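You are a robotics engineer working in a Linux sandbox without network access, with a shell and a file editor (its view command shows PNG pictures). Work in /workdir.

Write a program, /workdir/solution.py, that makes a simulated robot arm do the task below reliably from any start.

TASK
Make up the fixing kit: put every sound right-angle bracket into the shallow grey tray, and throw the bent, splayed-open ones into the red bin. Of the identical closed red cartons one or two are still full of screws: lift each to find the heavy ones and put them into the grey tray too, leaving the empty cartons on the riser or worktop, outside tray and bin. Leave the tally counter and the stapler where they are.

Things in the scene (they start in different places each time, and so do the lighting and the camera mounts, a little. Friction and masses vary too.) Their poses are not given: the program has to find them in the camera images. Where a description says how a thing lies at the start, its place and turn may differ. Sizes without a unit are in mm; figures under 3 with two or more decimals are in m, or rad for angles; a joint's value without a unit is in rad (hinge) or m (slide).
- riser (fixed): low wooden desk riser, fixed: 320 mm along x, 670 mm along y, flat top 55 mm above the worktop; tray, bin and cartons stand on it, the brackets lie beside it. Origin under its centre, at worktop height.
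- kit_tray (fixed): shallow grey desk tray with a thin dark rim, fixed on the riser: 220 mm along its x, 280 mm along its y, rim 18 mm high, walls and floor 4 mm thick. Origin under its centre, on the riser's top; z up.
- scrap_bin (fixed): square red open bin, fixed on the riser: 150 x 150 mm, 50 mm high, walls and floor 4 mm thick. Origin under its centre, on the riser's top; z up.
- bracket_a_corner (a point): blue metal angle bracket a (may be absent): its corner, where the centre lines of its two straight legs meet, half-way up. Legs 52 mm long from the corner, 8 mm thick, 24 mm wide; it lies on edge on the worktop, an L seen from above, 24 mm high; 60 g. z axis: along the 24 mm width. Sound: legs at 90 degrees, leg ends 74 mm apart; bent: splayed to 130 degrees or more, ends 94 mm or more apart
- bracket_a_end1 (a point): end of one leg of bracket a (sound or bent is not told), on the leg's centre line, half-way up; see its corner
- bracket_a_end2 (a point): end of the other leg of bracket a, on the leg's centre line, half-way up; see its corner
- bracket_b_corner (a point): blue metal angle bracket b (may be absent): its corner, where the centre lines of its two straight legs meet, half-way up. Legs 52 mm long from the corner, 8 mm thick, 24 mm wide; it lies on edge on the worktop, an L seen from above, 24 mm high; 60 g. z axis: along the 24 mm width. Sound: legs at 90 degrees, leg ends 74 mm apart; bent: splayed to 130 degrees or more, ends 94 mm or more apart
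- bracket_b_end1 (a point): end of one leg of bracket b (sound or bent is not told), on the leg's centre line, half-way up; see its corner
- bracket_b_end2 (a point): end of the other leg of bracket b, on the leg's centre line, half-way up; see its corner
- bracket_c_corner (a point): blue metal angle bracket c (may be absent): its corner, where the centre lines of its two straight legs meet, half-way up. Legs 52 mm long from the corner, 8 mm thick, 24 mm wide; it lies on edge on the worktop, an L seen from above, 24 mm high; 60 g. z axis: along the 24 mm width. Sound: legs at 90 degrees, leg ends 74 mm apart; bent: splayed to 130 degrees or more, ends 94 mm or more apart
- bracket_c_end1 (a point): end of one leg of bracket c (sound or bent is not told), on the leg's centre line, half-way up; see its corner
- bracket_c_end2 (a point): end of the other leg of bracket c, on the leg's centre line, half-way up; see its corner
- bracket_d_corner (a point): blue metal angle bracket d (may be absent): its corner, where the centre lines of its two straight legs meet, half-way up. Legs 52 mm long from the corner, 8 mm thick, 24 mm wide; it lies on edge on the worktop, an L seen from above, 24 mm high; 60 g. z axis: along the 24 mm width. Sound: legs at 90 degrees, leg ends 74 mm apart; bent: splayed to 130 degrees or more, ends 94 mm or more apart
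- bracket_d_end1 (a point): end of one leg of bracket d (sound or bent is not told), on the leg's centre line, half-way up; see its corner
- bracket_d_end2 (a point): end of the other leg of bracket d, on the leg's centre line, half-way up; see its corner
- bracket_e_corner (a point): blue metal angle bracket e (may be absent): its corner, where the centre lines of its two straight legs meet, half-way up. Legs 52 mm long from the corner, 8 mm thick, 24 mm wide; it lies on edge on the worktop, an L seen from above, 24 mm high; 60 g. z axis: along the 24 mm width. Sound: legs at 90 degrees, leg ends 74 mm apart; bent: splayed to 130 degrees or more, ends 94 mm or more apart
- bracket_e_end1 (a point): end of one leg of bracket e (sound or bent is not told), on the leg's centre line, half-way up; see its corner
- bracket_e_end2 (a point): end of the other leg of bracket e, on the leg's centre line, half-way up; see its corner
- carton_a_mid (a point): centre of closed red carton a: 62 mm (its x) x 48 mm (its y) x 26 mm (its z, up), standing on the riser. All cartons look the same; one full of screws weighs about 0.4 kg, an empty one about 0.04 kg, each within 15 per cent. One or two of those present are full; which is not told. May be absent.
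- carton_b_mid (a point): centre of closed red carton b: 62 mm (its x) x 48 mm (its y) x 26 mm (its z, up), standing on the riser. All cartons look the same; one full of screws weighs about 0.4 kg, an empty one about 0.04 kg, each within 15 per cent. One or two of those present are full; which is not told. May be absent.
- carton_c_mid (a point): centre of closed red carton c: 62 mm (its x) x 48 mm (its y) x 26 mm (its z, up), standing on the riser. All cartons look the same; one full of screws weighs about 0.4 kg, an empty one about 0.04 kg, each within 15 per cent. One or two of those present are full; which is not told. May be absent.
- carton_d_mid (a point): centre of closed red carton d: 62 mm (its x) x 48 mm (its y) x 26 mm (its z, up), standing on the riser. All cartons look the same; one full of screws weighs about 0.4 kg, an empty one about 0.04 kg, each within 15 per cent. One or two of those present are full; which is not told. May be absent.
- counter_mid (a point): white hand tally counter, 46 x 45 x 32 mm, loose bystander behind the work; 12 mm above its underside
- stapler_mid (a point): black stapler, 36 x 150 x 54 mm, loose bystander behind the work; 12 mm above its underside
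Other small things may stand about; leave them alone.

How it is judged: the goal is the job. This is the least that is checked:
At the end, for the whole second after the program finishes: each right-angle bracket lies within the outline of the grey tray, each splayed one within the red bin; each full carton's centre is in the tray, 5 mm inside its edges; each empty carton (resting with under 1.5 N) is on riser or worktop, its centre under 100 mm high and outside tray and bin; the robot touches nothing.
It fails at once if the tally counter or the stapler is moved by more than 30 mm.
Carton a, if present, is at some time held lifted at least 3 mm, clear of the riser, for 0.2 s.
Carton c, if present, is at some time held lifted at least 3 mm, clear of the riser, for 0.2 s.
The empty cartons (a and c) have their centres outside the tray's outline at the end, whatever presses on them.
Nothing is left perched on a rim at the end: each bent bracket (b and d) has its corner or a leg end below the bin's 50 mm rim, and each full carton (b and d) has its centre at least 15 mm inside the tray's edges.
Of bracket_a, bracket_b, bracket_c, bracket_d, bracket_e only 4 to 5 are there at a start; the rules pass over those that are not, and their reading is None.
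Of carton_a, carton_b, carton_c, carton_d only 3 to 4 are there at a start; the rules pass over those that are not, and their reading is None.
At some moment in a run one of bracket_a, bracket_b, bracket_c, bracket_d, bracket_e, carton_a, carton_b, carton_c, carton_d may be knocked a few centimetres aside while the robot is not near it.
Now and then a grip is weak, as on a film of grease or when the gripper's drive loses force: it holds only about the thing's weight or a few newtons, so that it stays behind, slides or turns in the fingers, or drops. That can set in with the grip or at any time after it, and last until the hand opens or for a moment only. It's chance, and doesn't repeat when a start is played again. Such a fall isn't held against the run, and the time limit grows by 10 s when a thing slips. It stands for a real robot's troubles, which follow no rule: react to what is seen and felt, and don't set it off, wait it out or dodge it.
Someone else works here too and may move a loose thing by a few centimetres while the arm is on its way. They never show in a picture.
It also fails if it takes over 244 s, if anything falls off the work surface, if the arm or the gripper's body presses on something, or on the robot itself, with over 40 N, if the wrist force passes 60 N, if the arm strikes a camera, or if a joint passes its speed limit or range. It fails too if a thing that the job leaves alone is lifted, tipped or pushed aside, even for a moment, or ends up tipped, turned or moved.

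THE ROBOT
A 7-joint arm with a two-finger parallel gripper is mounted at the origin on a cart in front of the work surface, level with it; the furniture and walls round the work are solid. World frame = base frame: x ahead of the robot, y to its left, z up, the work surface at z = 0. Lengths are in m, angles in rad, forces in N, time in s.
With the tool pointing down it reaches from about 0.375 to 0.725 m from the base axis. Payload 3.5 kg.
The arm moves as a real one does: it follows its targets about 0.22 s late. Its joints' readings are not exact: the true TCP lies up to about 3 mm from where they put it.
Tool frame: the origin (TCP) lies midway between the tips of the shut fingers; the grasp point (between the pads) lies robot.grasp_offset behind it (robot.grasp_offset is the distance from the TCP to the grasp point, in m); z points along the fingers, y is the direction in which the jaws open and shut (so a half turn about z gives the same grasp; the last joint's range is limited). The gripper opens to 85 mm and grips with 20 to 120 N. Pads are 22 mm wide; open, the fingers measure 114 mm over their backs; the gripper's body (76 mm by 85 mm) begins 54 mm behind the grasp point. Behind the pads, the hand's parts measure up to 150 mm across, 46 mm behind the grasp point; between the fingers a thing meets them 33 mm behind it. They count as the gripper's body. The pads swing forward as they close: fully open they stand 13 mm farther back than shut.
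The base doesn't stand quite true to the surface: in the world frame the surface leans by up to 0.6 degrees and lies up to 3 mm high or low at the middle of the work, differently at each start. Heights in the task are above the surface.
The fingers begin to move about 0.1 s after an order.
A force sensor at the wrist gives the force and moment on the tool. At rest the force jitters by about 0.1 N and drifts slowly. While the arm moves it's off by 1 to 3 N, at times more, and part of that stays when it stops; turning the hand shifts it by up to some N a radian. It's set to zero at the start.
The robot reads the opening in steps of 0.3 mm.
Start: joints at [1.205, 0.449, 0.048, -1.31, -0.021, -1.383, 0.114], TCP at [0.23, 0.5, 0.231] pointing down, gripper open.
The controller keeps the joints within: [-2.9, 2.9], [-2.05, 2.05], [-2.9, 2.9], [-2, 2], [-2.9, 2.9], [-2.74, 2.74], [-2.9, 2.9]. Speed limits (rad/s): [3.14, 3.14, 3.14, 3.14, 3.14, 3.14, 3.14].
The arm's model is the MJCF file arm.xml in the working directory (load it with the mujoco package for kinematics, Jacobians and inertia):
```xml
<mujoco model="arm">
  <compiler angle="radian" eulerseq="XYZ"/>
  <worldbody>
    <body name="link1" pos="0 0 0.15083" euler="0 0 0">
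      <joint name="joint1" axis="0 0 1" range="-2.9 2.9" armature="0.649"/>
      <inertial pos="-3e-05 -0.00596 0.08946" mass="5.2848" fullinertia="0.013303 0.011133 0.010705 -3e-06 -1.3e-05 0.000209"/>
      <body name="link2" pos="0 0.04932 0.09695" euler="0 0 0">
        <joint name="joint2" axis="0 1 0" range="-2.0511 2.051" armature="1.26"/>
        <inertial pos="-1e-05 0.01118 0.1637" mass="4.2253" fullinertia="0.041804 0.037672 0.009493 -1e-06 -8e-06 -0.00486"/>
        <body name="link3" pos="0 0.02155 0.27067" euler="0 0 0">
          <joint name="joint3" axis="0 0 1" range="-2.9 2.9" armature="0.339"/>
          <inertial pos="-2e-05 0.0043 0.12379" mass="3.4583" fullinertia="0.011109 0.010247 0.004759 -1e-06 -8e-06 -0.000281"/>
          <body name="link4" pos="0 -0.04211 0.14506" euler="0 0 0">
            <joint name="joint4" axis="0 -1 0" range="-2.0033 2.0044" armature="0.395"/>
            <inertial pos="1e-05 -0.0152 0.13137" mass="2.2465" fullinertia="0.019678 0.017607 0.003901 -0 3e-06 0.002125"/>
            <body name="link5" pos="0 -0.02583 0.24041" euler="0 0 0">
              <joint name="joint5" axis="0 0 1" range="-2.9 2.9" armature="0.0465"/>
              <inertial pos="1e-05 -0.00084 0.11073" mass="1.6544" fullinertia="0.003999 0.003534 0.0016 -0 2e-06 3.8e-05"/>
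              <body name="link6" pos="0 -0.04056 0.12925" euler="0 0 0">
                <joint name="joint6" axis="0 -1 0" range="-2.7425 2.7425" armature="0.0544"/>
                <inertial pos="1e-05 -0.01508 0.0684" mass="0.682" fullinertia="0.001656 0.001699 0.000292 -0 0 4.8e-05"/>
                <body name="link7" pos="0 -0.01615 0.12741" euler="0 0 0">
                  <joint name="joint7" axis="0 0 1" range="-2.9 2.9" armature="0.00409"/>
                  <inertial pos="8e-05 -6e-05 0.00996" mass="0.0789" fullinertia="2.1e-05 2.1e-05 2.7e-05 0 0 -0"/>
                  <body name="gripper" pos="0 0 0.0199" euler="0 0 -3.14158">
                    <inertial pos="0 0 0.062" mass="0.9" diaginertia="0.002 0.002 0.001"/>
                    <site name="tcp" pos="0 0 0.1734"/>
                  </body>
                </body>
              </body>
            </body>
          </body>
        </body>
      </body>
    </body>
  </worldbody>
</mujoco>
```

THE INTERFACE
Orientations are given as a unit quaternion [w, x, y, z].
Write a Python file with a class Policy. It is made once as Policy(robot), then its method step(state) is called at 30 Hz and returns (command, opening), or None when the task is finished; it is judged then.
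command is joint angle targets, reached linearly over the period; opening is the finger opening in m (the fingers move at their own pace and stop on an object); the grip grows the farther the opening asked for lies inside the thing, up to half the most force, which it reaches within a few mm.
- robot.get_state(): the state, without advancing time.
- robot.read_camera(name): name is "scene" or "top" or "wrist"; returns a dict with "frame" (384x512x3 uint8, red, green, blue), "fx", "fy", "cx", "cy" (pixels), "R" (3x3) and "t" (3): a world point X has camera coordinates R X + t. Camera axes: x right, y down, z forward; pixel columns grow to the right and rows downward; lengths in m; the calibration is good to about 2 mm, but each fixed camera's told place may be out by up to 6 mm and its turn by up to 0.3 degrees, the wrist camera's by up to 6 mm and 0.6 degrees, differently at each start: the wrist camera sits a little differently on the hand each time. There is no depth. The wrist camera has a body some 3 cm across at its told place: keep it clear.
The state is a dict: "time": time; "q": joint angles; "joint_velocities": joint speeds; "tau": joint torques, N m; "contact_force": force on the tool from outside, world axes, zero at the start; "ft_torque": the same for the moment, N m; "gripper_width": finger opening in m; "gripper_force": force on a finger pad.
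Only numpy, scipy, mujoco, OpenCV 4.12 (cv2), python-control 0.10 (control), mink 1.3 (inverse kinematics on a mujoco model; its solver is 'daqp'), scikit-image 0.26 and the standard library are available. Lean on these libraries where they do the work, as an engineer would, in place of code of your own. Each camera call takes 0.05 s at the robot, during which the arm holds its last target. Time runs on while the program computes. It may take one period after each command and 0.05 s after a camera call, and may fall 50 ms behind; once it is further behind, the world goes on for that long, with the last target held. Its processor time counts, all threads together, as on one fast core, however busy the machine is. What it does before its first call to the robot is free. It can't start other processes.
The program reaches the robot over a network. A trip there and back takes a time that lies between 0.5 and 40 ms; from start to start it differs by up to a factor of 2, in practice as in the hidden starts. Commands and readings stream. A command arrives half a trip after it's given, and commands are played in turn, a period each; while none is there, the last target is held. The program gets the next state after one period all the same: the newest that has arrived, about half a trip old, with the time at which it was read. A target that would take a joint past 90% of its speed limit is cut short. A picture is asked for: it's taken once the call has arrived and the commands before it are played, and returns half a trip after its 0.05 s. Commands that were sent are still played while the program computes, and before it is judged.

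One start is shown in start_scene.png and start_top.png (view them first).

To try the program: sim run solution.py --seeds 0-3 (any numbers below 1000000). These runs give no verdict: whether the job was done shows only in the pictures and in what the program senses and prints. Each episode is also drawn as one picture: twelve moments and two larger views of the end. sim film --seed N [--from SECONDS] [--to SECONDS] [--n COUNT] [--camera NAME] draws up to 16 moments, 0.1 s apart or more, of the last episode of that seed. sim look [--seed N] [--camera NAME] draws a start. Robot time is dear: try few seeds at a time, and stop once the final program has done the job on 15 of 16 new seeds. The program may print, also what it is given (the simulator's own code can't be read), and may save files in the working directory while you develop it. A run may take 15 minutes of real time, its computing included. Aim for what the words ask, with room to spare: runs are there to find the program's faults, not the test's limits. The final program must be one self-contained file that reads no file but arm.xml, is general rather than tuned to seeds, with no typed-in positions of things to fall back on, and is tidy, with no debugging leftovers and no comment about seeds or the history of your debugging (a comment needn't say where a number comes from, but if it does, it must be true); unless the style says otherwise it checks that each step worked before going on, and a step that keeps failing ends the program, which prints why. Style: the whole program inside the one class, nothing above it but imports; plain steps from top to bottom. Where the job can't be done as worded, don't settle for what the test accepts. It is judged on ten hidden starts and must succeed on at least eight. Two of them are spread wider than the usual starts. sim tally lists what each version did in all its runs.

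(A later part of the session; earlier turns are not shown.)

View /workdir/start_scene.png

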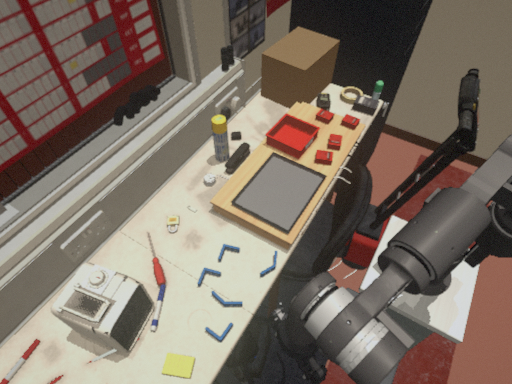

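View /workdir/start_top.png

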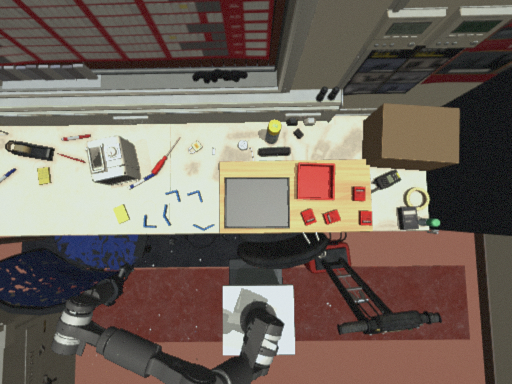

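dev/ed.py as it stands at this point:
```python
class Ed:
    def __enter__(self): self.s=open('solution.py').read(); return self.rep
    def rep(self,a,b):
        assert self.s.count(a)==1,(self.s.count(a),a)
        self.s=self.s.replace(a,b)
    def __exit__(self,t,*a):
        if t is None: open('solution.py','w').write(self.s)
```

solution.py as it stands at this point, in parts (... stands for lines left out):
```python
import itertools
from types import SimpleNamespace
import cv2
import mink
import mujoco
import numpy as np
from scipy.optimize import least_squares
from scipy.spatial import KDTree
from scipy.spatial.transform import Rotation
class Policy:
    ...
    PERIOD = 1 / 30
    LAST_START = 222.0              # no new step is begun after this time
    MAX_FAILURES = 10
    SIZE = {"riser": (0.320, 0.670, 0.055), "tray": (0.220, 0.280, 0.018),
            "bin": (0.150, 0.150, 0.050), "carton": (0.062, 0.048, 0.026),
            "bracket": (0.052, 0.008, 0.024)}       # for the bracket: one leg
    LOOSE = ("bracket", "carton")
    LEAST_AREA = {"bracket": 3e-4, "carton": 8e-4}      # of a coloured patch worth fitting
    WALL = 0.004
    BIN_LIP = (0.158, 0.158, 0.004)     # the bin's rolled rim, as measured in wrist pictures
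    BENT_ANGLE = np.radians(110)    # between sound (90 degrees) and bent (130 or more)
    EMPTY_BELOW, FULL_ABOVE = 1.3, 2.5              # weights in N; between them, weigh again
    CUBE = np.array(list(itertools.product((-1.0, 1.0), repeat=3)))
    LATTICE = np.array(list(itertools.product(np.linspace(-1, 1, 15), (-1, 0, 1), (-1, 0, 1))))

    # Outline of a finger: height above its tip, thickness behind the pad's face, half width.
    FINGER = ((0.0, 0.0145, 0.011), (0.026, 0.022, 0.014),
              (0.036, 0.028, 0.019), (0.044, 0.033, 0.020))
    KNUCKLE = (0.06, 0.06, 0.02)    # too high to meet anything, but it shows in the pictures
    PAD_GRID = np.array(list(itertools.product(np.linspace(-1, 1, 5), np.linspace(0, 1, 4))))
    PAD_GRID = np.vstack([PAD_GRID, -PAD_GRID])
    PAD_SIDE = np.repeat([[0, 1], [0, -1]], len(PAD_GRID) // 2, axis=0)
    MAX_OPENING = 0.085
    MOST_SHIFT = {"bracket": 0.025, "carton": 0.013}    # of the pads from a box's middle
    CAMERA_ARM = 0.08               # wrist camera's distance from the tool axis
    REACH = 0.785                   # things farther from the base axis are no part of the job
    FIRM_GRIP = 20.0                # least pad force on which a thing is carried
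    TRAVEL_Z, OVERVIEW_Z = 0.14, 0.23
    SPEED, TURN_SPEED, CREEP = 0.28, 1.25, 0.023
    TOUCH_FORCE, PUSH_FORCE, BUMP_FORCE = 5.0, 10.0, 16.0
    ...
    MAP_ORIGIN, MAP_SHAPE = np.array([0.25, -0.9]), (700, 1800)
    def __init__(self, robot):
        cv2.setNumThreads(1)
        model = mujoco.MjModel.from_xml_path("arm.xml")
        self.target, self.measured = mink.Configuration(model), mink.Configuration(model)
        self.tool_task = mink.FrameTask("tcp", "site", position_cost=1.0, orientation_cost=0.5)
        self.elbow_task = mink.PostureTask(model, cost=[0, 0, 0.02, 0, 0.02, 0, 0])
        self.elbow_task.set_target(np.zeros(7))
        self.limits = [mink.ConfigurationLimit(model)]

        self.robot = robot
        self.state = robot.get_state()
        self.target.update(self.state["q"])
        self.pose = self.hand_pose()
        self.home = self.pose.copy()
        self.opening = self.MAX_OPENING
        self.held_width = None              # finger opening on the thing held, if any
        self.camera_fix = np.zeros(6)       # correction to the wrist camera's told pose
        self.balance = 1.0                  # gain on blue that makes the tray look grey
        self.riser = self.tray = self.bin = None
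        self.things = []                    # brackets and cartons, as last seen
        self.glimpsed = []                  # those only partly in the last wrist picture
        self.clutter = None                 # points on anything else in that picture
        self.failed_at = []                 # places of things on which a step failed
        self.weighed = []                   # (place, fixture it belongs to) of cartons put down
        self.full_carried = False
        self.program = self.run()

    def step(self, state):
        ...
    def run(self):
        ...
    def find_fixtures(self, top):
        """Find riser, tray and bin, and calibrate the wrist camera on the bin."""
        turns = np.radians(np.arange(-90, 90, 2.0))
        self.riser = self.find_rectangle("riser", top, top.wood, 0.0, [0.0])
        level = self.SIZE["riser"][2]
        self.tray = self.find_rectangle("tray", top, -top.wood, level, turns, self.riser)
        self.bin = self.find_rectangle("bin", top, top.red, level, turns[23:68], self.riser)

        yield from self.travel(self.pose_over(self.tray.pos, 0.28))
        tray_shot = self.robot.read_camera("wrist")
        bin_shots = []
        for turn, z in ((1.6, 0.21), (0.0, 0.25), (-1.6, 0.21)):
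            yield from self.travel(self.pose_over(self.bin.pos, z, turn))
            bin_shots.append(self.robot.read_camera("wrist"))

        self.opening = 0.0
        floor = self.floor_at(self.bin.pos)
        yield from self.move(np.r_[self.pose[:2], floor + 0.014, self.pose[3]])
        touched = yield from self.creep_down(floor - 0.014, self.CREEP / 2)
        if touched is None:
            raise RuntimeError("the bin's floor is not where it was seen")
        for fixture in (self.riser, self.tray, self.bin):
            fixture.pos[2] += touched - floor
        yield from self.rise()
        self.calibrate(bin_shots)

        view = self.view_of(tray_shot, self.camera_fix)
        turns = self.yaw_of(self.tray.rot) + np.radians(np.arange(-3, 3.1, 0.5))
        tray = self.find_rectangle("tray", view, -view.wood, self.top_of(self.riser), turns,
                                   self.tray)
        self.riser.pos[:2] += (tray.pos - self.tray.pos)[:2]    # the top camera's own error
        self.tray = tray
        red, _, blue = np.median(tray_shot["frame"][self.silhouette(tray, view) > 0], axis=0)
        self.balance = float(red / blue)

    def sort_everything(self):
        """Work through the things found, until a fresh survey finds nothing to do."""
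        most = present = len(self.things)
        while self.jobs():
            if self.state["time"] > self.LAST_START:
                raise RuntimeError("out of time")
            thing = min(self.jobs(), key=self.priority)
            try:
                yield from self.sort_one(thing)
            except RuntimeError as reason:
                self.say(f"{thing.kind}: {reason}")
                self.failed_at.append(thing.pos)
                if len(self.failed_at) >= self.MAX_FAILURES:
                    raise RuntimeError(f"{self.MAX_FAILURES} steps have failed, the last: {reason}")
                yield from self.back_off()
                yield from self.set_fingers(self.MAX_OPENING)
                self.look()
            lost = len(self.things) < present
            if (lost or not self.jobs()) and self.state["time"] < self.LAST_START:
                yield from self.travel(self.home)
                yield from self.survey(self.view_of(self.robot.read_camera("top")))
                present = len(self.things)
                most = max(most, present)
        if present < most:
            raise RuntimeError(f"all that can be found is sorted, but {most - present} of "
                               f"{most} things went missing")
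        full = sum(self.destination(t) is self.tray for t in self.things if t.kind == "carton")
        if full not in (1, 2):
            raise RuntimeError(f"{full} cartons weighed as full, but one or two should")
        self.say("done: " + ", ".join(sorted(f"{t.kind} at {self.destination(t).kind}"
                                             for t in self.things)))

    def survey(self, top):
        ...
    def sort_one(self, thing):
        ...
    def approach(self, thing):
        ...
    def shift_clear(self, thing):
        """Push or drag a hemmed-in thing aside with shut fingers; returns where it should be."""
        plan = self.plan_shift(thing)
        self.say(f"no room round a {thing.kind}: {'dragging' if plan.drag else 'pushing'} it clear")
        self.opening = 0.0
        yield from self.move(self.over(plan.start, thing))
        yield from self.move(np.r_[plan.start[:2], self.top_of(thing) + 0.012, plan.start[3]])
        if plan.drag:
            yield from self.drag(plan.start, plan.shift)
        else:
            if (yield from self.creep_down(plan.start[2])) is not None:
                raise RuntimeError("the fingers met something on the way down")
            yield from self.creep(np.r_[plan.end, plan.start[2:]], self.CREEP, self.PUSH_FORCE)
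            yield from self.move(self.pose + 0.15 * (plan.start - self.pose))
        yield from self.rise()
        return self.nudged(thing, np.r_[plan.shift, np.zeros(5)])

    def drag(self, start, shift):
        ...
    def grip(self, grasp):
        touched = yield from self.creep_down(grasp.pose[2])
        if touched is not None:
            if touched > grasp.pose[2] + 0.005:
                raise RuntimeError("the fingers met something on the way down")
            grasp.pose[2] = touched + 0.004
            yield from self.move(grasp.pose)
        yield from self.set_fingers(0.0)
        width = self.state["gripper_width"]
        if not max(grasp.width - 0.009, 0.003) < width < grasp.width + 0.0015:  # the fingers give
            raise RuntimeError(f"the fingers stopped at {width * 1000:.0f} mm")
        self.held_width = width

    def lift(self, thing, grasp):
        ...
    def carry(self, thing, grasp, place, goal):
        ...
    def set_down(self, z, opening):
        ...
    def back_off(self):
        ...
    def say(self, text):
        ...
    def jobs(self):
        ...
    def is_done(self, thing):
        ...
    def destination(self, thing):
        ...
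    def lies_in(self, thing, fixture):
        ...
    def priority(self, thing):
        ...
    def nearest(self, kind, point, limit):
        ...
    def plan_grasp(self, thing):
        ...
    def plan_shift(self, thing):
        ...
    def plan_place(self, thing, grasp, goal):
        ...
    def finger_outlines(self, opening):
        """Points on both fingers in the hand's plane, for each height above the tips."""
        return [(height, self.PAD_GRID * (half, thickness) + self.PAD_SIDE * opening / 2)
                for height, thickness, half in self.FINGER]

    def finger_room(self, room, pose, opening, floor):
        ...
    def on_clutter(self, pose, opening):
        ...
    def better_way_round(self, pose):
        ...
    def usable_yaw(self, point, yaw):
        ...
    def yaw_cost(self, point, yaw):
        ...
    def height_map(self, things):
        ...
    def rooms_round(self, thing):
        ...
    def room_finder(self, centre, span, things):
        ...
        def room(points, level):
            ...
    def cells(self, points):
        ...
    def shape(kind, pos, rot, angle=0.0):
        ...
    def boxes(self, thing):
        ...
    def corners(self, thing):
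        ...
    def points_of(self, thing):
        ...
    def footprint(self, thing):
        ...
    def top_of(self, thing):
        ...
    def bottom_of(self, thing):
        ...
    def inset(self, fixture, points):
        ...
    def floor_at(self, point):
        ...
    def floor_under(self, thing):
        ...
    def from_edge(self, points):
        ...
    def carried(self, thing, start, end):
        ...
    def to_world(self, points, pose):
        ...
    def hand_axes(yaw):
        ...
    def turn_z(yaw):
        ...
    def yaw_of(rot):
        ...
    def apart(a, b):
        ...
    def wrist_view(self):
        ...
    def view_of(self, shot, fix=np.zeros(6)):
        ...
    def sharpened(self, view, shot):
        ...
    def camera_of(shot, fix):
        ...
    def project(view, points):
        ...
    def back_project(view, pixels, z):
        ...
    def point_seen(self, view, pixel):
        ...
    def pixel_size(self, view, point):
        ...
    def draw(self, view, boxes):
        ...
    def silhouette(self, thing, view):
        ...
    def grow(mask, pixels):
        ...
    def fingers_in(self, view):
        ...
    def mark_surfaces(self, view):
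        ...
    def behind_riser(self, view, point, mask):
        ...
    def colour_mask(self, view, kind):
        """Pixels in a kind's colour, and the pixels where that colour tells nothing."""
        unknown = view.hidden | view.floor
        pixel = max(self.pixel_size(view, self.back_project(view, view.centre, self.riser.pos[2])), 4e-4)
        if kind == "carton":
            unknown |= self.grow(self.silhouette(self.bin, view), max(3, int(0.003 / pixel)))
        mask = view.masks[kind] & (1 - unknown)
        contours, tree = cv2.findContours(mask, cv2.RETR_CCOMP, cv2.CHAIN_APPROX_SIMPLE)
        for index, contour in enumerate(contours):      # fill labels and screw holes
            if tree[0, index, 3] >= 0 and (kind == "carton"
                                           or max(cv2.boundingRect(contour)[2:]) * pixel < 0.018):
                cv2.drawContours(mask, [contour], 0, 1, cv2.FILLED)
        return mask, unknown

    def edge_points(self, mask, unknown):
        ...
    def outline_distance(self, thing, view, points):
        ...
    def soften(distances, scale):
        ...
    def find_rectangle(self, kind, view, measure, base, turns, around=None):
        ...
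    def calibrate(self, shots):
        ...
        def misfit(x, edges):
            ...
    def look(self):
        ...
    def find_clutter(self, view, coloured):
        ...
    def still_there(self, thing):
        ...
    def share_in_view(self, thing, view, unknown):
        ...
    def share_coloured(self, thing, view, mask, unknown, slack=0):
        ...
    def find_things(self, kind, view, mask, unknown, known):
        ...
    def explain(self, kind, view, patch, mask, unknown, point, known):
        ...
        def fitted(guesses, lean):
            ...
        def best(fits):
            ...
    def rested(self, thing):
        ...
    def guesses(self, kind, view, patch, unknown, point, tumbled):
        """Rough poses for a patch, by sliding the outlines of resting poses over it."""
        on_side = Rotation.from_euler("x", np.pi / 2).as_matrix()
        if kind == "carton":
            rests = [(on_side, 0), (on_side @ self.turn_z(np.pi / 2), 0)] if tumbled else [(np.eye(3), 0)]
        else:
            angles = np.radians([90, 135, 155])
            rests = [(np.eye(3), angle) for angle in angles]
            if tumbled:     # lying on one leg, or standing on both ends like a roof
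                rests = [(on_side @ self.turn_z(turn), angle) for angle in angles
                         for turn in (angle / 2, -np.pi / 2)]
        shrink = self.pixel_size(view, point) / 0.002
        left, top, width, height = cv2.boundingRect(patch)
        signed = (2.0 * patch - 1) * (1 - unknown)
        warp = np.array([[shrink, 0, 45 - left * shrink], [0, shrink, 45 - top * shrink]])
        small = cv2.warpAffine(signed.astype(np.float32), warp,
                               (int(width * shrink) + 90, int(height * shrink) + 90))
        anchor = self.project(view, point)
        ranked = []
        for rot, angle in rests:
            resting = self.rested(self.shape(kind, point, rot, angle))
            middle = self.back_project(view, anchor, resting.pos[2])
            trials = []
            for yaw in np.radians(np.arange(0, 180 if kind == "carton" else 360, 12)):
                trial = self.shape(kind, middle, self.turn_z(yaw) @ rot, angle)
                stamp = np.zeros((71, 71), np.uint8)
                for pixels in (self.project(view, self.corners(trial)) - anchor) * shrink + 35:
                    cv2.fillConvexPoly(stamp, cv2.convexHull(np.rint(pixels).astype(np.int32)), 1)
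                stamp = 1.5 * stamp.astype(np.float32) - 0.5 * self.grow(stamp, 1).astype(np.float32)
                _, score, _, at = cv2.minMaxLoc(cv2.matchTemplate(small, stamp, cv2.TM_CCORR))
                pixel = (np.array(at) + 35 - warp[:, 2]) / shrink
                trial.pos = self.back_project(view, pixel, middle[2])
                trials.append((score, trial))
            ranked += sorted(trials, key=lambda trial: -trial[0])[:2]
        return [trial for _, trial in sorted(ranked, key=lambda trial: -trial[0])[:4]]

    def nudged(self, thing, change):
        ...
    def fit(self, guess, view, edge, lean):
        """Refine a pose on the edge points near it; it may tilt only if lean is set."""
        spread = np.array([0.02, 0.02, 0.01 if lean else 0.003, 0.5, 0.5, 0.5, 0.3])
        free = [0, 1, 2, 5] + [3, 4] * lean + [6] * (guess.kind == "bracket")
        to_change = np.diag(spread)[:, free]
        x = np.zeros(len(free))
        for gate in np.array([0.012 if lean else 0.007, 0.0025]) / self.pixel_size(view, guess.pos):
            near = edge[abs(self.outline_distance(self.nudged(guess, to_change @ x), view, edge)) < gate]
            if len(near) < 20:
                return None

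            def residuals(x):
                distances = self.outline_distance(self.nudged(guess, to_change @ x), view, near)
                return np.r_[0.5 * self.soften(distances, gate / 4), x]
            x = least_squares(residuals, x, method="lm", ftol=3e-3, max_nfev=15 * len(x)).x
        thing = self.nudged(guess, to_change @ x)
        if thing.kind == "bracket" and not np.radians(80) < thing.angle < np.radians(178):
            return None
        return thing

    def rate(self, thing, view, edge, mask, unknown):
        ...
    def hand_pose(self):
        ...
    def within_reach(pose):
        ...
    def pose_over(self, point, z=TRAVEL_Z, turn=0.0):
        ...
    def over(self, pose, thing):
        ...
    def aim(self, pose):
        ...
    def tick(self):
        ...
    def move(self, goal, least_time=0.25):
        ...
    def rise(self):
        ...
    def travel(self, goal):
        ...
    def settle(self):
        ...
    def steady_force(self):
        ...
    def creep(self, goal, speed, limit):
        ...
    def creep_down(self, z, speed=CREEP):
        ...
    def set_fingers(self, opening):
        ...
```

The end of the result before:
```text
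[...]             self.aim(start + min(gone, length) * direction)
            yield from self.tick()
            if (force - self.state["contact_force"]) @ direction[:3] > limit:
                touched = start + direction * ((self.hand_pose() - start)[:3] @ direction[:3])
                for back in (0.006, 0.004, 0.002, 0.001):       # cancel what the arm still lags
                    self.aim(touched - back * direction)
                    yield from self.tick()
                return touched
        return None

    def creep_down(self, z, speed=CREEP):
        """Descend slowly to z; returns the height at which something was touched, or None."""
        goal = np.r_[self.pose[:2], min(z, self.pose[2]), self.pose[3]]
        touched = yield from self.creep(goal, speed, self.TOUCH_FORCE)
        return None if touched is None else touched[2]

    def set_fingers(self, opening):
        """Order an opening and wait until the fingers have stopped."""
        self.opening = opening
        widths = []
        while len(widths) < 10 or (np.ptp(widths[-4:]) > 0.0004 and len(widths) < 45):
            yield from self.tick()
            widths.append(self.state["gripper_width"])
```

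```bash
cd /workdir; cat > dev/e10.py <<'E'
from ed import Ed
with Ed() as rep:
    rep('''        self.opening = 0.0
        floor = self.floor_at(self.bin.pos)
        yield from self.move(np.r_[self.pose[:2], floor + 0.014, self.pose[3]])
''','''        yield from self.set_fingers(0.0)
        floor = self.floor_at(self.bin.pos)
        yield from self.move(np.r_[self.bin.pos[:2], floor + 0.014, self.pose[3]])
''')
    rep('''        if present < most:
            raise RuntimeError(f"all that can be found is sorted, but {most - present} of "
''','''        if len(self.things) < most:
            raise RuntimeError(f"all that can be found is sorted, but {most - len(self.things)} of "
''')
    rep('''        turns = np.radians(np.arange(-90, 90, 2.0))
''','''        turns = np.radians(np.arange(-90, 90, 2.0))
        square_turns = turns[abs(turns) < np.pi / 4]
''')
    rep('level, turns[23:68], self.riser)','level, square_turns, self.riser)')
    rep('"""Find riser, tray and bin, and calibrate the wrist camera on the bin."""','''"""Find riser, tray and bin; calibrate heights and the wrist camera on the bin."""''')
    rep('''    PAD_GRID = np.array(list(itertools.product(np.linspace(-1, 1, 5), np.linspace(0, 1, 4))))
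    PAD_GRID = np.vstack([PAD_GRID, -PAD_GRID])
    PAD_SIDE = np.repeat([[0, 1], [0, -1]], len(PAD_GRID) // 2, axis=0)
''','''    # Sample points on both fingers: along the pad, back from its face, and which finger.
    PAD_GRID = np.array(list(itertools.product(np.linspace(-1, 1, 5), np.linspace(0, 1, 4), (-1, 1))))
''')
    rep('''        return [(height, self.PAD_GRID * (half, thickness) + self.PAD_SIDE * opening / 2)
''','''        along, back, side = self.PAD_GRID.T
        return [(height, np.column_stack([along * half, side * (opening / 2 + back * thickness)]))
''')
    rep('''        self.full_carried = False
''','''        self.full_carried = False           # whether a full carton has set off for the tray
''')
E
python dev/e10.py; python dev/walls.py | head -2; sed -n 238,640p solution.py; wc -l solution.py; awk 'length>104' solution.py | wc -l
```

```text
sound 11 10 11 12 10 7 D10 7 10 12 11 10 11 11 7 9 4 D10 D7 D10 4 9 7 11 0.73
bent 10 11 10 10 4 D10 D4 D10 4 10 10 11 10 10 11 7 4 D11 D4 D11 4 7 11 10 0.66
        unloaded = yield from self.steady_force()
        self.look()
        placed = self.nearest(thing.kind, planned.pos, 0.04)
        if placed is None or not self.lies_in(placed, goal):
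            raise RuntimeError(f"it is not seen where it was put ({goal.kind})")
        if thing.kind == "carton":
            confirmed = (unloaded - loaded > (self.EMPTY_BELOW + self.FULL_ABOVE) / 2) == full
            self.weighed.append((placed.pos, goal if confirmed else None))
            if not confirmed:
                raise RuntimeError("letting go did not confirm its weight")
        self.say(f"{thing.kind} put down: {goal.kind}")

    def approach(self, thing):
        """Bring the open fingers just over a thing, looking again on the way.

        Returns the thing as seen last, the grasp (None if the thing proves to be in its
        place already) and the vertical force on the empty hand.
        """
        for _ in range(5):
            grasp = self.plan_grasp(thing)
            self.opening = self.MAX_OPENING
            yield from self.travel(self.over(grasp.pose if grasp else self.pose_over(thing.pos),
                                             thing))
            self.look()
            seen = self.nearest(thing.kind, thing.pos, 0.08)
            if seen is None:
                raise RuntimeError("it is no longer there")
            moved, thing = self.apart(seen.pos, thing.pos) > 0.02, seen
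            if moved or not any(thing is t for t in self.things):
                continue
            if self.is_done(thing):
                return thing, None, None
            grasp = self.plan_grasp(thing)
            if grasp is None or grasp.room < 0.003:
                thing = yield from self.shift_clear(thing)
                continue
            self.opening = grasp.opening
            yield from self.move(self.over(grasp.pose, thing))
            yield from self.move(np.r_[grasp.pose[:2], self.top_of(thing) + 0.012, grasp.pose[3]])
            tare = yield from self.steady_force()
            if self.still_there(thing):
                return thing, grasp, tare
            self.say(f"{thing.kind} has moved")
        raise RuntimeError("the fingers cannot be brought round it")

    def shift_clear(self, thing):
        """Push or drag a hemmed-in thing aside with shut fingers; returns where it should be."""
        plan = self.plan_shift(thing)
        self.say(f"no room round a {thing.kind}: {'dragging' if plan.drag else 'pushing'} it clear")
        self.opening = 0.0
        yield from self.move(self.over(plan.start, thing))
        yield from self.move(np.r_[plan.start[:2], self.top_of(thing) + 0.012, plan.start[3]])
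        if plan.drag:
            yield from self.drag(plan.start, plan.shift)
        else:
            if (yield from self.creep_down(plan.start[2])) is not None:
                raise RuntimeError("the fingers met something on the way down")
            yield from self.creep(np.r_[plan.end, plan.start[2:]], self.CREEP, self.PUSH_FORCE)
            yield from self.move(self.pose + 0.15 * (plan.start - self.pose))
        yield from self.rise()
        return self.nudged(thing, np.r_[plan.shift, np.zeros(5)])

    def drag(self, start, shift):
        """Press the fingertips on a thing's top and draw it along, for as long as they press."""
        unloaded = yield from self.steady_force()
        if (yield from self.creep_down(start[2] - 0.006, self.CREEP / 2)) is None:
            raise RuntimeError("its top is not where it was seen")
        done = 0.0
        for _ in range(int(6 / self.PERIOD)):
            press = self.state["contact_force"][2] - unloaded
            if done >= 1 or press > 2 * self.BUMP_FORCE or self.pose[2] < start[2] - 0.01:
                return
            done += self.PERIOD / 2.5 * (press > self.TOUCH_FORCE)
            z = self.pose[2] + 1e-5 * (press - self.PUSH_FORCE)
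            self.aim(np.r_[start[:2] + done * shift, z, start[3]])
            yield from self.tick()

    def grip(self, grasp):
        touched = yield from self.creep_down(grasp.pose[2])
        if touched is not None:
            if touched > grasp.pose[2] + 0.005:
                raise RuntimeError("the fingers met something on the way down")
            grasp.pose[2] = touched + 0.004
            yield from self.move(grasp.pose)
        yield from self.set_fingers(0.0)
        width = self.state["gripper_width"]
        if not max(grasp.width - 0.009, 0.003) < width < grasp.width + 0.0015:  # the fingers give
            raise RuntimeError(f"the fingers stopped at {width * 1000:.0f} mm")
        self.held_width = width

    def lift(self, thing, grasp):
        """Lift by more than the pads overlap the thing, and see that it came along unturned."""
        before = self.wrist_view()
        in_hand = self.silhouette(thing, before) & before.vivid[thing.kind]
        tucked = self.inset(self.riser, self.footprint(thing)).max() + 0.008
        if tucked > 0 and self.top_of(thing) < self.top_of(self.riser):
            away = np.sign(thing.pos[1] - self.riser.pos[1])    # the riser's top overhangs
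            yield from self.move(self.pose + [0, away * tucked, 0.003, 0], 0.6)
        yield from self.move(self.pose + [0, 0, 0.04, 0], 0.8)
        yield from self.settle()
        after = self.wrist_view()
        if (in_hand & after.masks[thing.kind]).sum() < 0.88 * in_hand.sum():
            raise RuntimeError("it slid or turned in the fingers")
        if self.state["gripper_force"] < self.FIRM_GRIP:
            raise RuntimeError("the grip is too weak to carry it")

    def carry(self, thing, grasp, place, goal):
        """Carry a thing over to its place, low, and round the bin unless it goes in there."""
        radius = np.linalg.norm(self.footprint(thing) - grasp.pose[:2], axis=1).max() + 0.004
        corners = self.corners(self.bin)[1, ::2, :2]
        front = corners[np.argsort(corners[:, 0])[:2]] - [radius + 0.003, 0]
        front = front[np.argsort(np.linalg.norm(front - self.pose[:2], axis=1))]
        routes = [np.array([self.pose[:2], *via, place[:2]])
                  for via in ([], front[:1], front[1:], front)]
        tracks = [np.vstack([np.linspace(a, b, 30) for a, b in zip(r, r[1:])]) for r in routes]
        clear = [goal is self.bin or self.inset(self.bin, track).max() < -0.03 for track in tracks]
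        choice = clear.index(True) if any(clear) else 0

        swept = np.zeros(self.MAP_SHAPE, np.uint8)
        cv2.polylines(swept, [self.cells(routes[choice])], False, 1, thickness=int(2000 * radius))
        hang = grasp.pose[2] - self.bottom_of(thing)
        highest = self.height_map(self.things + self.glimpsed)[swept > 0].max()
        z = max(highest + 0.025 + hang, self.pose[2])
        yield from self.move(np.r_[self.pose[:2], z, self.pose[3]])
        stops = routes[choice][1:]
        for xy, yaw in zip(stops, np.linspace(self.pose[3], place[3], len(stops) + 1)[1:]):
            yield from self.move(np.r_[xy, z, yaw])

    def set_down(self, z, opening):
        """Lower the thing held until it is felt to rest, near TCP height z, and let go."""
        yield from self.move(np.r_[self.pose[:2], min(self.pose[2], z + 0.035), self.pose[3]])
        yield from self.creep_down(z - 0.006)
        self.held_width = None
        yield from self.set_fingers(opening)

    def back_off(self):
        """Put down whatever is held, where the hand is, and rise clear."""
        self.held_width = None
        yield from self.set_fingers(self.opening)
        width = self.state["gripper_width"]
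        if self.opening == 0 and width > 0.003:
            yield from self.creep_down(self.floor_at(self.pose) + 0.003)
            yield from self.set_fingers(min(width + 0.016, self.MAX_OPENING))
        yield from self.rise()

    def say(self, text):
        print(f"{self.state['time']:6.1f} s  {text}")

    # ------------------------------------------------------------------ what belongs where

    def jobs(self):
        return [thing for thing in self.things if not self.is_done(thing)]

    def is_done(self, thing):
        goal = self.destination(thing)
        return goal is not None and self.lies_in(thing, goal)

    def destination(self, thing):
        """The fixture a thing belongs in or on; None for a carton not weighed where it stands."""
        if thing.kind == "bracket":
            return self.bin if thing.angle > self.BENT_ANGLE else self.tray
        for place, goal in reversed(self.weighed):
            if self.apart(place, thing.pos) < 0.015:
                return goal
        if self.full_carried and self.lies_in(thing, self.tray):
            return self.tray        # only full ones are ever carried over the tray
        return None

    def lies_in(self, thing, fixture):
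        corners = self.corners(thing).reshape(-1, 3)
        if fixture is self.riser:
            return all(self.inset(f, thing.pos) < -0.015 for f in (self.tray, self.bin))
        return (self.inset(fixture, corners).min() > 0
                and (fixture is self.tray or thing.pos[2] < self.top_of(fixture)))

    def priority(self, thing):
        """Things that can be gripped come first, and of these the nearest to falling off."""
        grasp = self.plan_grasp(thing)
        failures = sum(self.apart(place, thing.pos) < 0.03 for place in self.failed_at)
        return (failures // 2, grasp is None or grasp.room < 0.005,
                min(self.from_edge(thing.pos), 0.08), self.destination(thing) is not self.bin,
                self.apart(thing.pos, self.pose))

    def nearest(self, kind, point, limit):
        near = [t for t in self.things + self.glimpsed
                if t.kind == kind and self.apart(t.pos, point) < limit]
        return min(near, key=lambda t: self.apart(t.pos, point), default=None)

    # ------------------------------------------------------------------ planning

    def plan_grasp(self, thing):
        """The grasp with the most room for the fingers, deep and near the thing's centre."""
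        lowest = max(self.bottom_of(thing) + 0.005, self.top_of(thing) - 0.04)
        grasps = []
        for centre, axes, half in self.boxes(thing):
            points = centre + (self.LATTICE * half) @ axes.T
            for axis in (1, 2) if thing.kind == "bracket" else (0, 1, 2):
                slope = abs(axes[2, axis])
                if slope > 0.72:
                    continue
                yaw = self.yaw_of(axes[:, [axis]]) + np.pi / 2
                along, across = self.hand_axes(yaw)
                x, y = (points - centre)[:, :2] @ along, (points - centre)[:, :2] @ across
                for shift in np.arange(-6, 7) * 0.004:
                    under_pads = abs(x - shift) < 0.011
                    if abs(shift) > min(x.max() - 0.003, self.MOST_SHIFT[thing.kind]) or not under_pads.any():
                        continue
                    top, sides = points[under_pads, 2].max(), y[under_pads]
                    xy = centre[:2] + shift * along + (sides.max() + sides.min()) / 2 * across
                    off_centre = abs((xy - thing.pos[:2]) @ along)
                    for depth, gap in itertools.product((0.018, 0.013, 0.009), (0.012, 0.008, 0.005)):
                        z, opening = max(top - depth, lowest), np.ptp(sides) + 2 * gap
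                        if top - z > 0.008 and opening <= self.MAX_OPENING:
                            grasps.append(SimpleNamespace(
                                pose=np.r_[xy, z, yaw], opening=opening, width=2 * half[axis],
                                release=min(opening, 2 * half[axis] + 0.014), depth=top - z,
                                cost=0.2 * off_centre - 0.4 * (top - z) + 0.01 * slope))
        if not grasps:
            return None
        room, room_without = self.rooms_round(thing)
        floor = self.floor_under(thing)
        for grasp in grasps:
            jaws = np.mgrid[-1:1:3j, -1:1:21j].reshape(2, -1).T * (0.011, grasp.opening / 2)
            between = room_without(self.to_world(jaws, grasp.pose),
                                   max(grasp.pose[2] - 0.002, floor + 0.006))
            grasp.room = min(self.finger_room(room, grasp.pose, grasp.opening, floor), between.min())
            grasp.cost += (self.on_clutter(grasp.pose, grasp.opening) * grasp.depth
                           - min(grasp.room, 0.010) - 2 * min(grasp.room, 0.004)
                           + 2 * self.apart(grasp.pose, self.within_reach(grasp.pose)))
        best = min(grasps, key=lambda grasp: grasp.cost)
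        best.pose[3] = self.better_way_round(best.pose)
        return best

    def plan_shift(self, thing):
        """The straight push, or failing that the drag by its top, that frees a thing best."""
        room, room_without = self.rooms_round(thing)
        floor, body, stroke = self.floor_under(thing), self.footprint(thing), 0.03
        points, top = self.points_of(thing), self.top_of(thing)
        z = max(top - 0.012, self.bottom_of(thing) + 0.006)
        plans = []
        for heading in np.radians(np.arange(0, 360, 22.5)):
            ahead, aside = self.hand_axes(heading)
            shift = stroke * ahead
            goal = thing.pos[:2] + shift
            gain = min(room_without(body + shift, floor + 0.006).min(), 0.03)
            if (self.from_edge(goal) < min(self.from_edge(thing.pos), 0.05) or gain == 0
                    or abs(self.floor_at(goal) - floor) > 0.01):
                continue
            options = []    # (is a drag, start of the fingertips, their end, cost)
            x, y = (body - thing.pos[:2]) @ ahead, (body - thing.pos[:2]) @ aside
            for offset, back in itertools.product(np.arange(-8, 9) * 0.006, (0.018, 0.026, 0.034)):
                in_line = abs(y - offset) < 0.008
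                if in_line.any():
                    contact = thing.pos[:2] + offset * aside + x[in_line].min() * ahead
                    # A push that only slides it along a wall should at least turn it.
                    cost = (0.2 if gain > 0.01 else -0.1) * abs(offset)
                    options.append((False, np.r_[contact - back * ahead, z],
                                    contact + shift - 0.012 * ahead, cost))
            if gain > 0.01:
                for point in points[points[:, 2] > top - 0.002][::2, :2] + 0.003 * ahead:
                    cost = 0.012 + 0.2 * self.apart(point, thing.pos)
                    options.append((True, np.r_[point, top], point + shift, cost))
            for (drag, start, end, cost), yaw in itertools.product(options, np.arange(4) * np.pi / 4):
                path = np.linspace(np.r_[start, yaw], np.r_[end, start[2], yaw], 4)
                free = self.finger_room(room_without if drag else room, path[0], 0.0, floor)
                if free >= 0.003 and all(self.finger_room(room_without, pose, 0.0, floor) >= 0.003
                                         for pose in path[1:]):
                    cost += 0.03 * max(self.on_clutter(pose, 0.0) for pose in path[::3])
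                    plans.append(SimpleNamespace(drag=drag, start=path[0], end=end, shift=shift,
                                                 cost=cost - gain - min(free, 0.006)))
        if not plans:
            raise RuntimeError("there is no room to grip it or to shift it")
        best = min(plans, key=lambda plan: plan.cost)
        best.start[3] = self.better_way_round(best.start)
        return best

    def plan_place(self, thing, grasp, goal):
        """The hand pose that sets the thing held down on a free patch of the goal, close by."""
        floor = self.top_of(goal) if goal is self.riser else self.bottom_of(goal) + self.WALL
        z = floor + grasp.pose[2] - self.bottom_of(thing)
        body = (self.footprint(thing) - grasp.pose[:2]) @ self.hand_axes(grasp.pose[3]).T
        parts = [(floor + 0.006, body)] + [
            (z + height, outline) for height, outline in self.finger_outlines(grasp.release)]

        pitch = 0.012 if goal is self.riser else 0.008
        grid = np.mgrid[-0.15:0.15:pitch, -0.33:0.33:pitch].reshape(2, -1).T
        spots = goal.pos[:2] + grid @ goal.rot[:2, :2].T
        spots = spots[(self.inset(goal, spots) > 0.02) & (np.hypot(*spots.T) < self.REACH - 0.06)]
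        if goal is self.riser:
            spots = spots[(self.inset(self.tray, spots) < 0) & (self.inset(self.bin, spots) < 0)]
        if not len(spots):
            raise RuntimeError(f"no part of the {goal.kind} is within reach")
        room = self.room_finder(goal.pos, 0.4, self.things)
        enough = 0.010 if goal is self.bin else 0.024
        detour = 0.04 * np.linalg.norm(spots - grasp.pose[:2], axis=1)
        if goal is self.riser:      # well in from its edges, where a knock does no harm
            detour -= 0.12 * np.minimum(self.inset(goal, spots), 0.085)

        options = []
        for turn in np.radians(np.arange(-180, 180, 20)):
            yaw = grasp.pose[3] + turn
            free = self.inset(goal, spots[:, None] + body @ self.hand_axes(yaw)).min(1)
            for level, outline in parts:
                free = np.minimum(
                    free, room(spots[:, None] + outline @ self.hand_axes(yaw), level).min(1))
            cost = detour - np.minimum(free, enough) - np.minimum(free, 0.005)
            spot = spots[cost.argmin()]
            yaw = self.usable_yaw(spot, yaw)
            options.append((cost.min() + 0.002 * self.yaw_cost(spot, yaw), *spot, z, yaw))
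        return np.array(min(options)[1:])

    def finger_outlines(self, opening):
        """Points on both fingers in the hand's plane, for each height above the tips."""
        along, back, side = self.PAD_GRID.T
        return [(height, np.column_stack([along * half, side * (opening / 2 + back * thickness)]))
                for height, thickness, half in self.FINGER]

    def finger_room(self, room, pose, opening, floor):
        return min(room(self.to_world(outline, pose), max(pose[2] + height - 0.002, floor + 0.006)).min()
                   for height, outline in self.finger_outlines(opening))

    def on_clutter(self, pose, opening):
        """1 if the fingertips would come down on something unknown, falling to 0 with room."""
        if self.clutter is None:
            return 0.0
        tips = self.to_world(self.finger_outlines(opening)[0][1], pose)
        return 1 - min(self.clutter.query(tips, distance_upper_bound=0.008)[0].min() / 0.008, 1)

    def better_way_round(self, pose):
        """Of the two yaws that put the fingers in the same places, the handier one."""
        return min((self.usable_yaw(pose, pose[3] + half_turn) for half_turn in (0, np.pi)),
                   key=lambda yaw: self.yaw_cost(pose, yaw))

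    def usable_yaw(self, point, yaw):
        """The same direction, counted so that the last joint stays nearest its middle."""
        bearing = np.arctan2(point[1], point[0])
        return bearing + (yaw - bearing + np.pi) % (2 * np.pi) - np.pi

    def yaw_cost(self, point, yaw):
        """Prefer a small turn, the last joint off its stops and the camera over the work."""
        at_stop = abs(yaw - np.arctan2(point[1], point[0])) > 2.65
        camera = point[:2] + self.CAMERA_ARM * self.hand_axes(yaw)[0]
        return abs(yaw - self.pose[3]) + 1000 * at_stop + 200 * max(np.hypot(*camera) - 0.75, 0)

    def height_map(self, things):
        """Heights of the fixtures and of the things on them, seen from above."""
        heights = np.full(self.MAP_SHAPE, self.bottom_of(self.riser), np.float32)
        for fixture in (self.riser, self.tray, self.bin):
            corners = self.corners(fixture)
            cv2.fillConvexPoly(heights, cv2.convexHull(self.cells(corners[-1])), self.top_of(fixture))
            if fixture is not self.riser:
                inner = corners[0] - self.WALL * self.CUBE @ fixture.rot.T
                cv2.fillConvexPoly(heights, cv2.convexHull(self.cells(inner)), inner[:, 2].min())
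        boxes = [box for thing in things for box in self.corners(thing)]
        raised = np.full(self.MAP_SHAPE, -1, np.float32)
        for box in sorted(boxes, key=lambda box: box[:, 2].max()):
            cv2.fillConvexPoly(raised, cv2.convexHull(self.cells(box)), box[:, 2].max())
        return np.maximum(heights, raised)

    def rooms_round(self, thing):
        """Room finders for a thing's surroundings, with the thing itself and without it."""
        others = [t for t in self.things + self.glimpsed if t is not thing]
        return [self.room_finder(thing.pos, 0.18, things) for things in (others + [thing], others)]

    def room_finder(self, centre, span, things):
        """A function giving the distance from points near centre to anything above a level."""
        low = np.maximum(self.cells(centre[:2] - span), 0)
        high = self.cells(centre[:2] + span)
        heights = self.height_map(things)[low[1]:high[1], low[0]:high[0]]
        distances = {}

        def room(points, level):
            key = int(level * 500)
            if key not in distances:
                free = (heights < key / 500).astype(np.uint8)
                distances[key] = np.minimum(cv2.distanceTransform(free, cv2.DIST_L2, 5), 99) / 1000
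            cells = np.clip(self.cells(points) - low, 0, np.array(heights.shape[::-1]) - 1)
            return distances[key][cells[..., 1], cells[..., 0]]
        return room

    def cells(self, points):
        """Height map (column, row) of world points."""
        return np.rint((points[..., :2] - self.MAP_ORIGIN) * 1000)[..., ::-1].astype(np.int32, "C")

    # ------------------------------------------------------------------ shapes

    @staticmethod
    def shape(kind, pos, rot, angle=0.0):
        return SimpleNamespace(kind=kind, pos=np.array(pos, float), rot=rot, angle=angle)

    def boxes(self, thing):
        """(centre, axes, half sizes) of the boxes that make up a thing."""
        half = np.array(self.SIZE[thing.kind]) / 2
        if thing.kind == "bin":
            lip = np.array(self.BIN_LIP) / 2
            return [(thing.pos, thing.rot, half),
                    (thing.pos + thing.rot[:, 2] * (half[2] - lip[2] - 0.001), thing.rot, lip)]
        if thing.kind != "bracket":
            return [(thing.pos, thing.rot, half)]
        heel = np.array([half[1] / np.tan(thing.angle / 2) / 2, 0, 0])
        corner = thing.pos - thing.rot[:, 0] * half[0] * np.cos(thing.angle / 2)
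        legs = [thing.rot @ self.turn_z(side * thing.angle / 2) for side in (-1, 1)]
        return [(corner + axes[:, 0] * (half[0] - heel[0]), axes, half + heel) for axes in legs]
1203 solution.py
5
```

```bash
cd /workdir; cat > dev/e11.py <<'E'
from ed import Ed
with Ed() as rep:
    rep('''        radius = np.linalg.norm(self.footprint(thing) - grasp.pose[:2], axis=1).max() + 0.004
''','''        outline = np.vstack([self.footprint(thing) - grasp.pose[:2],
                             self.finger_outlines(grasp.width)[0][1]])
        radius = np.linalg.norm(outline, axis=1).max() + 0.004
''')
    rep('''        clear = [goal is self.bin or self.inset(self.bin, track).max() < -0.03 for track in tracks]
''','''        limit = max(self.inset(self.bin, self.pose) + 0.002, -0.03)
        clear = [goal is self.bin or self.inset(self.bin, track).max() < limit for track in tracks]
''')
    rep('''                    if abs(shift) > min(x.max() - 0.003, self.MOST_SHIFT[thing.kind]) or not under_pads.any():
''','''                    if abs(shift) > most_shift or not under_pads.any():
''')
    rep('''                for shift in np.arange(-6, 7) * 0.004:
''','''                most_shift = min(x.max() - 0.003, self.MOST_SHIFT[thing.kind])
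                for shift in np.arange(-6, 7) * 0.004:
''')
    rep('''        return min(room(self.to_world(outline, pose), max(pose[2] + height - 0.002, floor + 0.006)).min()
''','''        """The least distance from the fingers to anything they could meet on coming down."""
        return min(room(self.to_world(outline, pose),
                        max(pose[2] + height - 0.002, floor + 0.006)).min()
''')
    rep('''    def grip(self, grasp):
''','''    def grip(self, grasp):
        """Come down round the thing and close; the fingers must stop at its width."""
''')
    rep('''            rests = [(on_side, 0), (on_side @ self.turn_z(np.pi / 2), 0)] if tumbled else [(np.eye(3), 0)]
''','''            on_end = on_side @ self.turn_z(np.pi / 2)
            rests = [(on_side, 0), (on_end, 0)] if tumbled else [(np.eye(3), 0)]
''')
    rep('''            near = edge[abs(self.outline_distance(self.nudged(guess, to_change @ x), view, edge)) < gate]
''','''            so_far = self.nudged(guess, to_change @ x)
            near = edge[abs(self.outline_distance(so_far, view, edge)) < gate]
''')
    rep('''        pixel = max(self.pixel_size(view, self.back_project(view, view.centre, self.riser.pos[2])), 4e-4)
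''','''        middle = self.back_project(view, view.centre, self.riser.pos[2])
        pixel = max(self.pixel_size(view, middle), 4e-4)
''')
    rep("# well in from its edges, where a knock does no harm","# well in from its edges, so that it is not knocked off")
E
python dev/e11.py; sim run solution.py --seeds 100-107 | tee dev/final1.txt | grep -v 'put down'
```

```text
seed 100: ran (148.63 s, 6.27 s of it while the program computed)
  peaks (forces smoothed over 0.04 s; joint_speed as a share of its limit): {'wrist_N': 24.18, 'joint_speed': 0.75}; upsets: ['carton_d knocked at 7.1 s']
  printed:
      19.1 s  survey: 8 things, 8 to handle
      27.9 s  carton weighs 0.18 N
      40.3 s  carton weighs 0.53 N
      85.2 s  carton weighs 3.99 N
     146.8 s  survey: 8 things, 0 to handle
     146.8 s  done: bracket at bin, bracket at bin, bracket at tray, bracket at tray, bracket at tray, carton at riser, carton at riser, carton at tray
seed 101: ran (138.97 s, 5.16 s of it while the program computed)
  peaks (forces smoothed over 0.04 s; joint_speed as a share of its limit): {'wrist_N': 20.54, 'joint_speed': 0.82}; upsets: ['bracket_b knocked at 27.6 s']
  printed:
      19.8 s  survey: 8 things, 8 to handle
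      70.2 s  carton weighs 3.54 N
     109.6 s  carton weighs 4.50 N
     123.0 s  carton weighs 0.52 N
     136.8 s  survey: 8 things, 0 to handle
     136.8 s  done: bracket at bin, bracket at bin, bracket at tray, bracket at tray, bracket at tray, carton at riser, carton at tray, carton at tray
seed 102: ran (133.51 s, 6.54 s of it while the program computed)
  peaks (forces smoothed over 0.04 s; joint_speed as a share of its limit): {'wrist_N': 24.76, 'joint_speed': 0.75}; upsets: ['bracket_d knocked at 9.4 s', 'bracket_a was moved 26 mm at 17.1 s']
  printed:
      19.1 s  survey: 7 things, 7 to handle
      28.0 s  carton weighs 0.76 N
      56.6 s  carton weighs 3.55 N
     101.3 s  carton weighs 4.11 N
     131.5 s  survey: 7 things, 0 to handle
     131.5 s  done: bracket at bin, bracket at bin, bracket at tray, bracket at tray, carton at riser, carton at tray, carton at tray
seed 103: ran (126.92 s, 3.67 s of it while the program computed)
  peaks (forces smoothed over 0.04 s; joint_speed as a share of its limit): {'wrist_N': 23.04, 'joint_speed': 0.78}; upsets: ['bracket_a was moved 18 mm at 16.7 s', 'carton_b knocked at 20.3 s']
  printed:
      17.6 s  survey: 7 things, 7 to handle
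      42.4 s  carton weighs 3.76 N
      69.0 s  carton weighs 0.67 N
      99.0 s  carton weighs 4.35 N
     124.9 s  survey: 7 things, 0 to handle
     124.9 s  done: bracket at bin, bracket at bin, bracket at tray, bracket at tray, carton at riser, carton at tray, carton at tray
seed 104: ran (188.54 s, 8.78 s of it while the program computed)
  peaks (forces smoothed over 0.04 s; joint_speed as a share of its limit): {'wrist_N': 22.66, 'joint_speed': 0.75}; upsets: ['bracket_a knocked at 25.2 s']
  printed:
      22.0 s  survey: 9 things, 9 to handle
      29.4 s  bracket: the grip is too weak to carry it
      39.4 s  bracket: it slipped out of the fingers
      49.8 s  carton weighs 0.58 N
      61.8 s  carton weighs 4.23 N
      75.1 s  carton weighs 3.95 N
     122.9 s  survey: 9 things, 4 to handle
     129.7 s  carton weighs 0.62 N
     186.5 s  survey: 9 things, 0 to handle
     186.5 s  done: bracket at bin, bracket at bin, bracket at tray, bracket at tray, bracket at tray, carton at riser, carton at riser, carton at tray, carton at tray
seed 105: ran (160.3 s, 6.75 s of it while the program computed)
  peaks (forces smoothed over 0.04 s; joint_speed as a share of its limit): {'wrist_N': 22.42, 'joint_speed': 0.77}; upsets: ['bracket_e knocked at 25.3 s', 'bracket_a was moved 29 mm at 60.3 s']
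  printed:
      19.0 s  survey: 8 things, 8 to handle
      27.5 s  carton weighs 4.40 N
      40.6 s  carton weighs 0.54 N
      52.6 s  carton weighs 0.46 N
     100.5 s  survey: 8 things, 3 to handle
     107.5 s  carton weighs 4.46 N
     122.3 s  bracket: it slipped out of the fingers
     158.4 s  survey: 8 things, 0 to handle
     158.4 s  done: bracket at bin, bracket at tray, bracket at tray, bracket at tray, carton at riser, carton at riser, carton at tray, carton at tray
seed 106: ran (157.27 s, 9.95 s of it while the program computed)
  peaks (forces smoothed over 0.04 s; joint_speed as a share of its limit): {'wrist_N': 24.3, 'joint_speed': 0.77}; upsets: ['bracket_c knocked at 39.2 s']
  printed:
      22.5 s  survey: 8 things, 8 to handle
      45.6 s  carton weighs 3.97 N
      58.7 s  carton weighs 4.64 N
     103.3 s  carton weighs 0.33 N
     155.3 s  survey: 5 things, 0 to handle
     155.3 s  giving up: all that can be found is sorted, but 3 of 8 things went missing
seed 107: ran (153.03 s, 5.83 s of it while the program computed)
  peaks (forces smoothed over 0.04 s; joint_speed as a share of its limit): {'wrist_N': 26.55, 'joint_speed': 0.7}; upsets: ['bracket_d knocked at 48.8 s']
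  printed:
      18.1 s  survey: 9 things, 9 to handle
      26.5 s  carton weighs 0.49 N
      54.6 s  carton weighs 0.65 N
      66.6 s  carton weighs 4.07 N
     137.1 s  carton weighs 3.62 N
     151.1 s  survey: 9 things, 0 to handle
     151.1 s  done: bracket at bin, bracket at bin, bracket at tray, bracket at tray, bracket at tray, carton at riser, carton at riser, carton at tray, carton at tray
seed 100 drawn, picture: /workdir/pics/film_31_100.png
seed 101 drawn, picture: /workdir/pics/film_31_101.png
seed 102 drawn, picture: /workdir/pics/film_31_102.png
seed 103 drawn, picture: /workdir/pics/film_31_103.png
seed 104 drawn, picture: /workdir/pics/film_31_104.png
seed 105 drawn, picture: /workdir/pics/film_31_105.png
seed 106 drawn, picture: /workdir/pics/film_31_106.png
seed 107 drawn, picture: /workdir/pics/film_31_107.png
8 run
```

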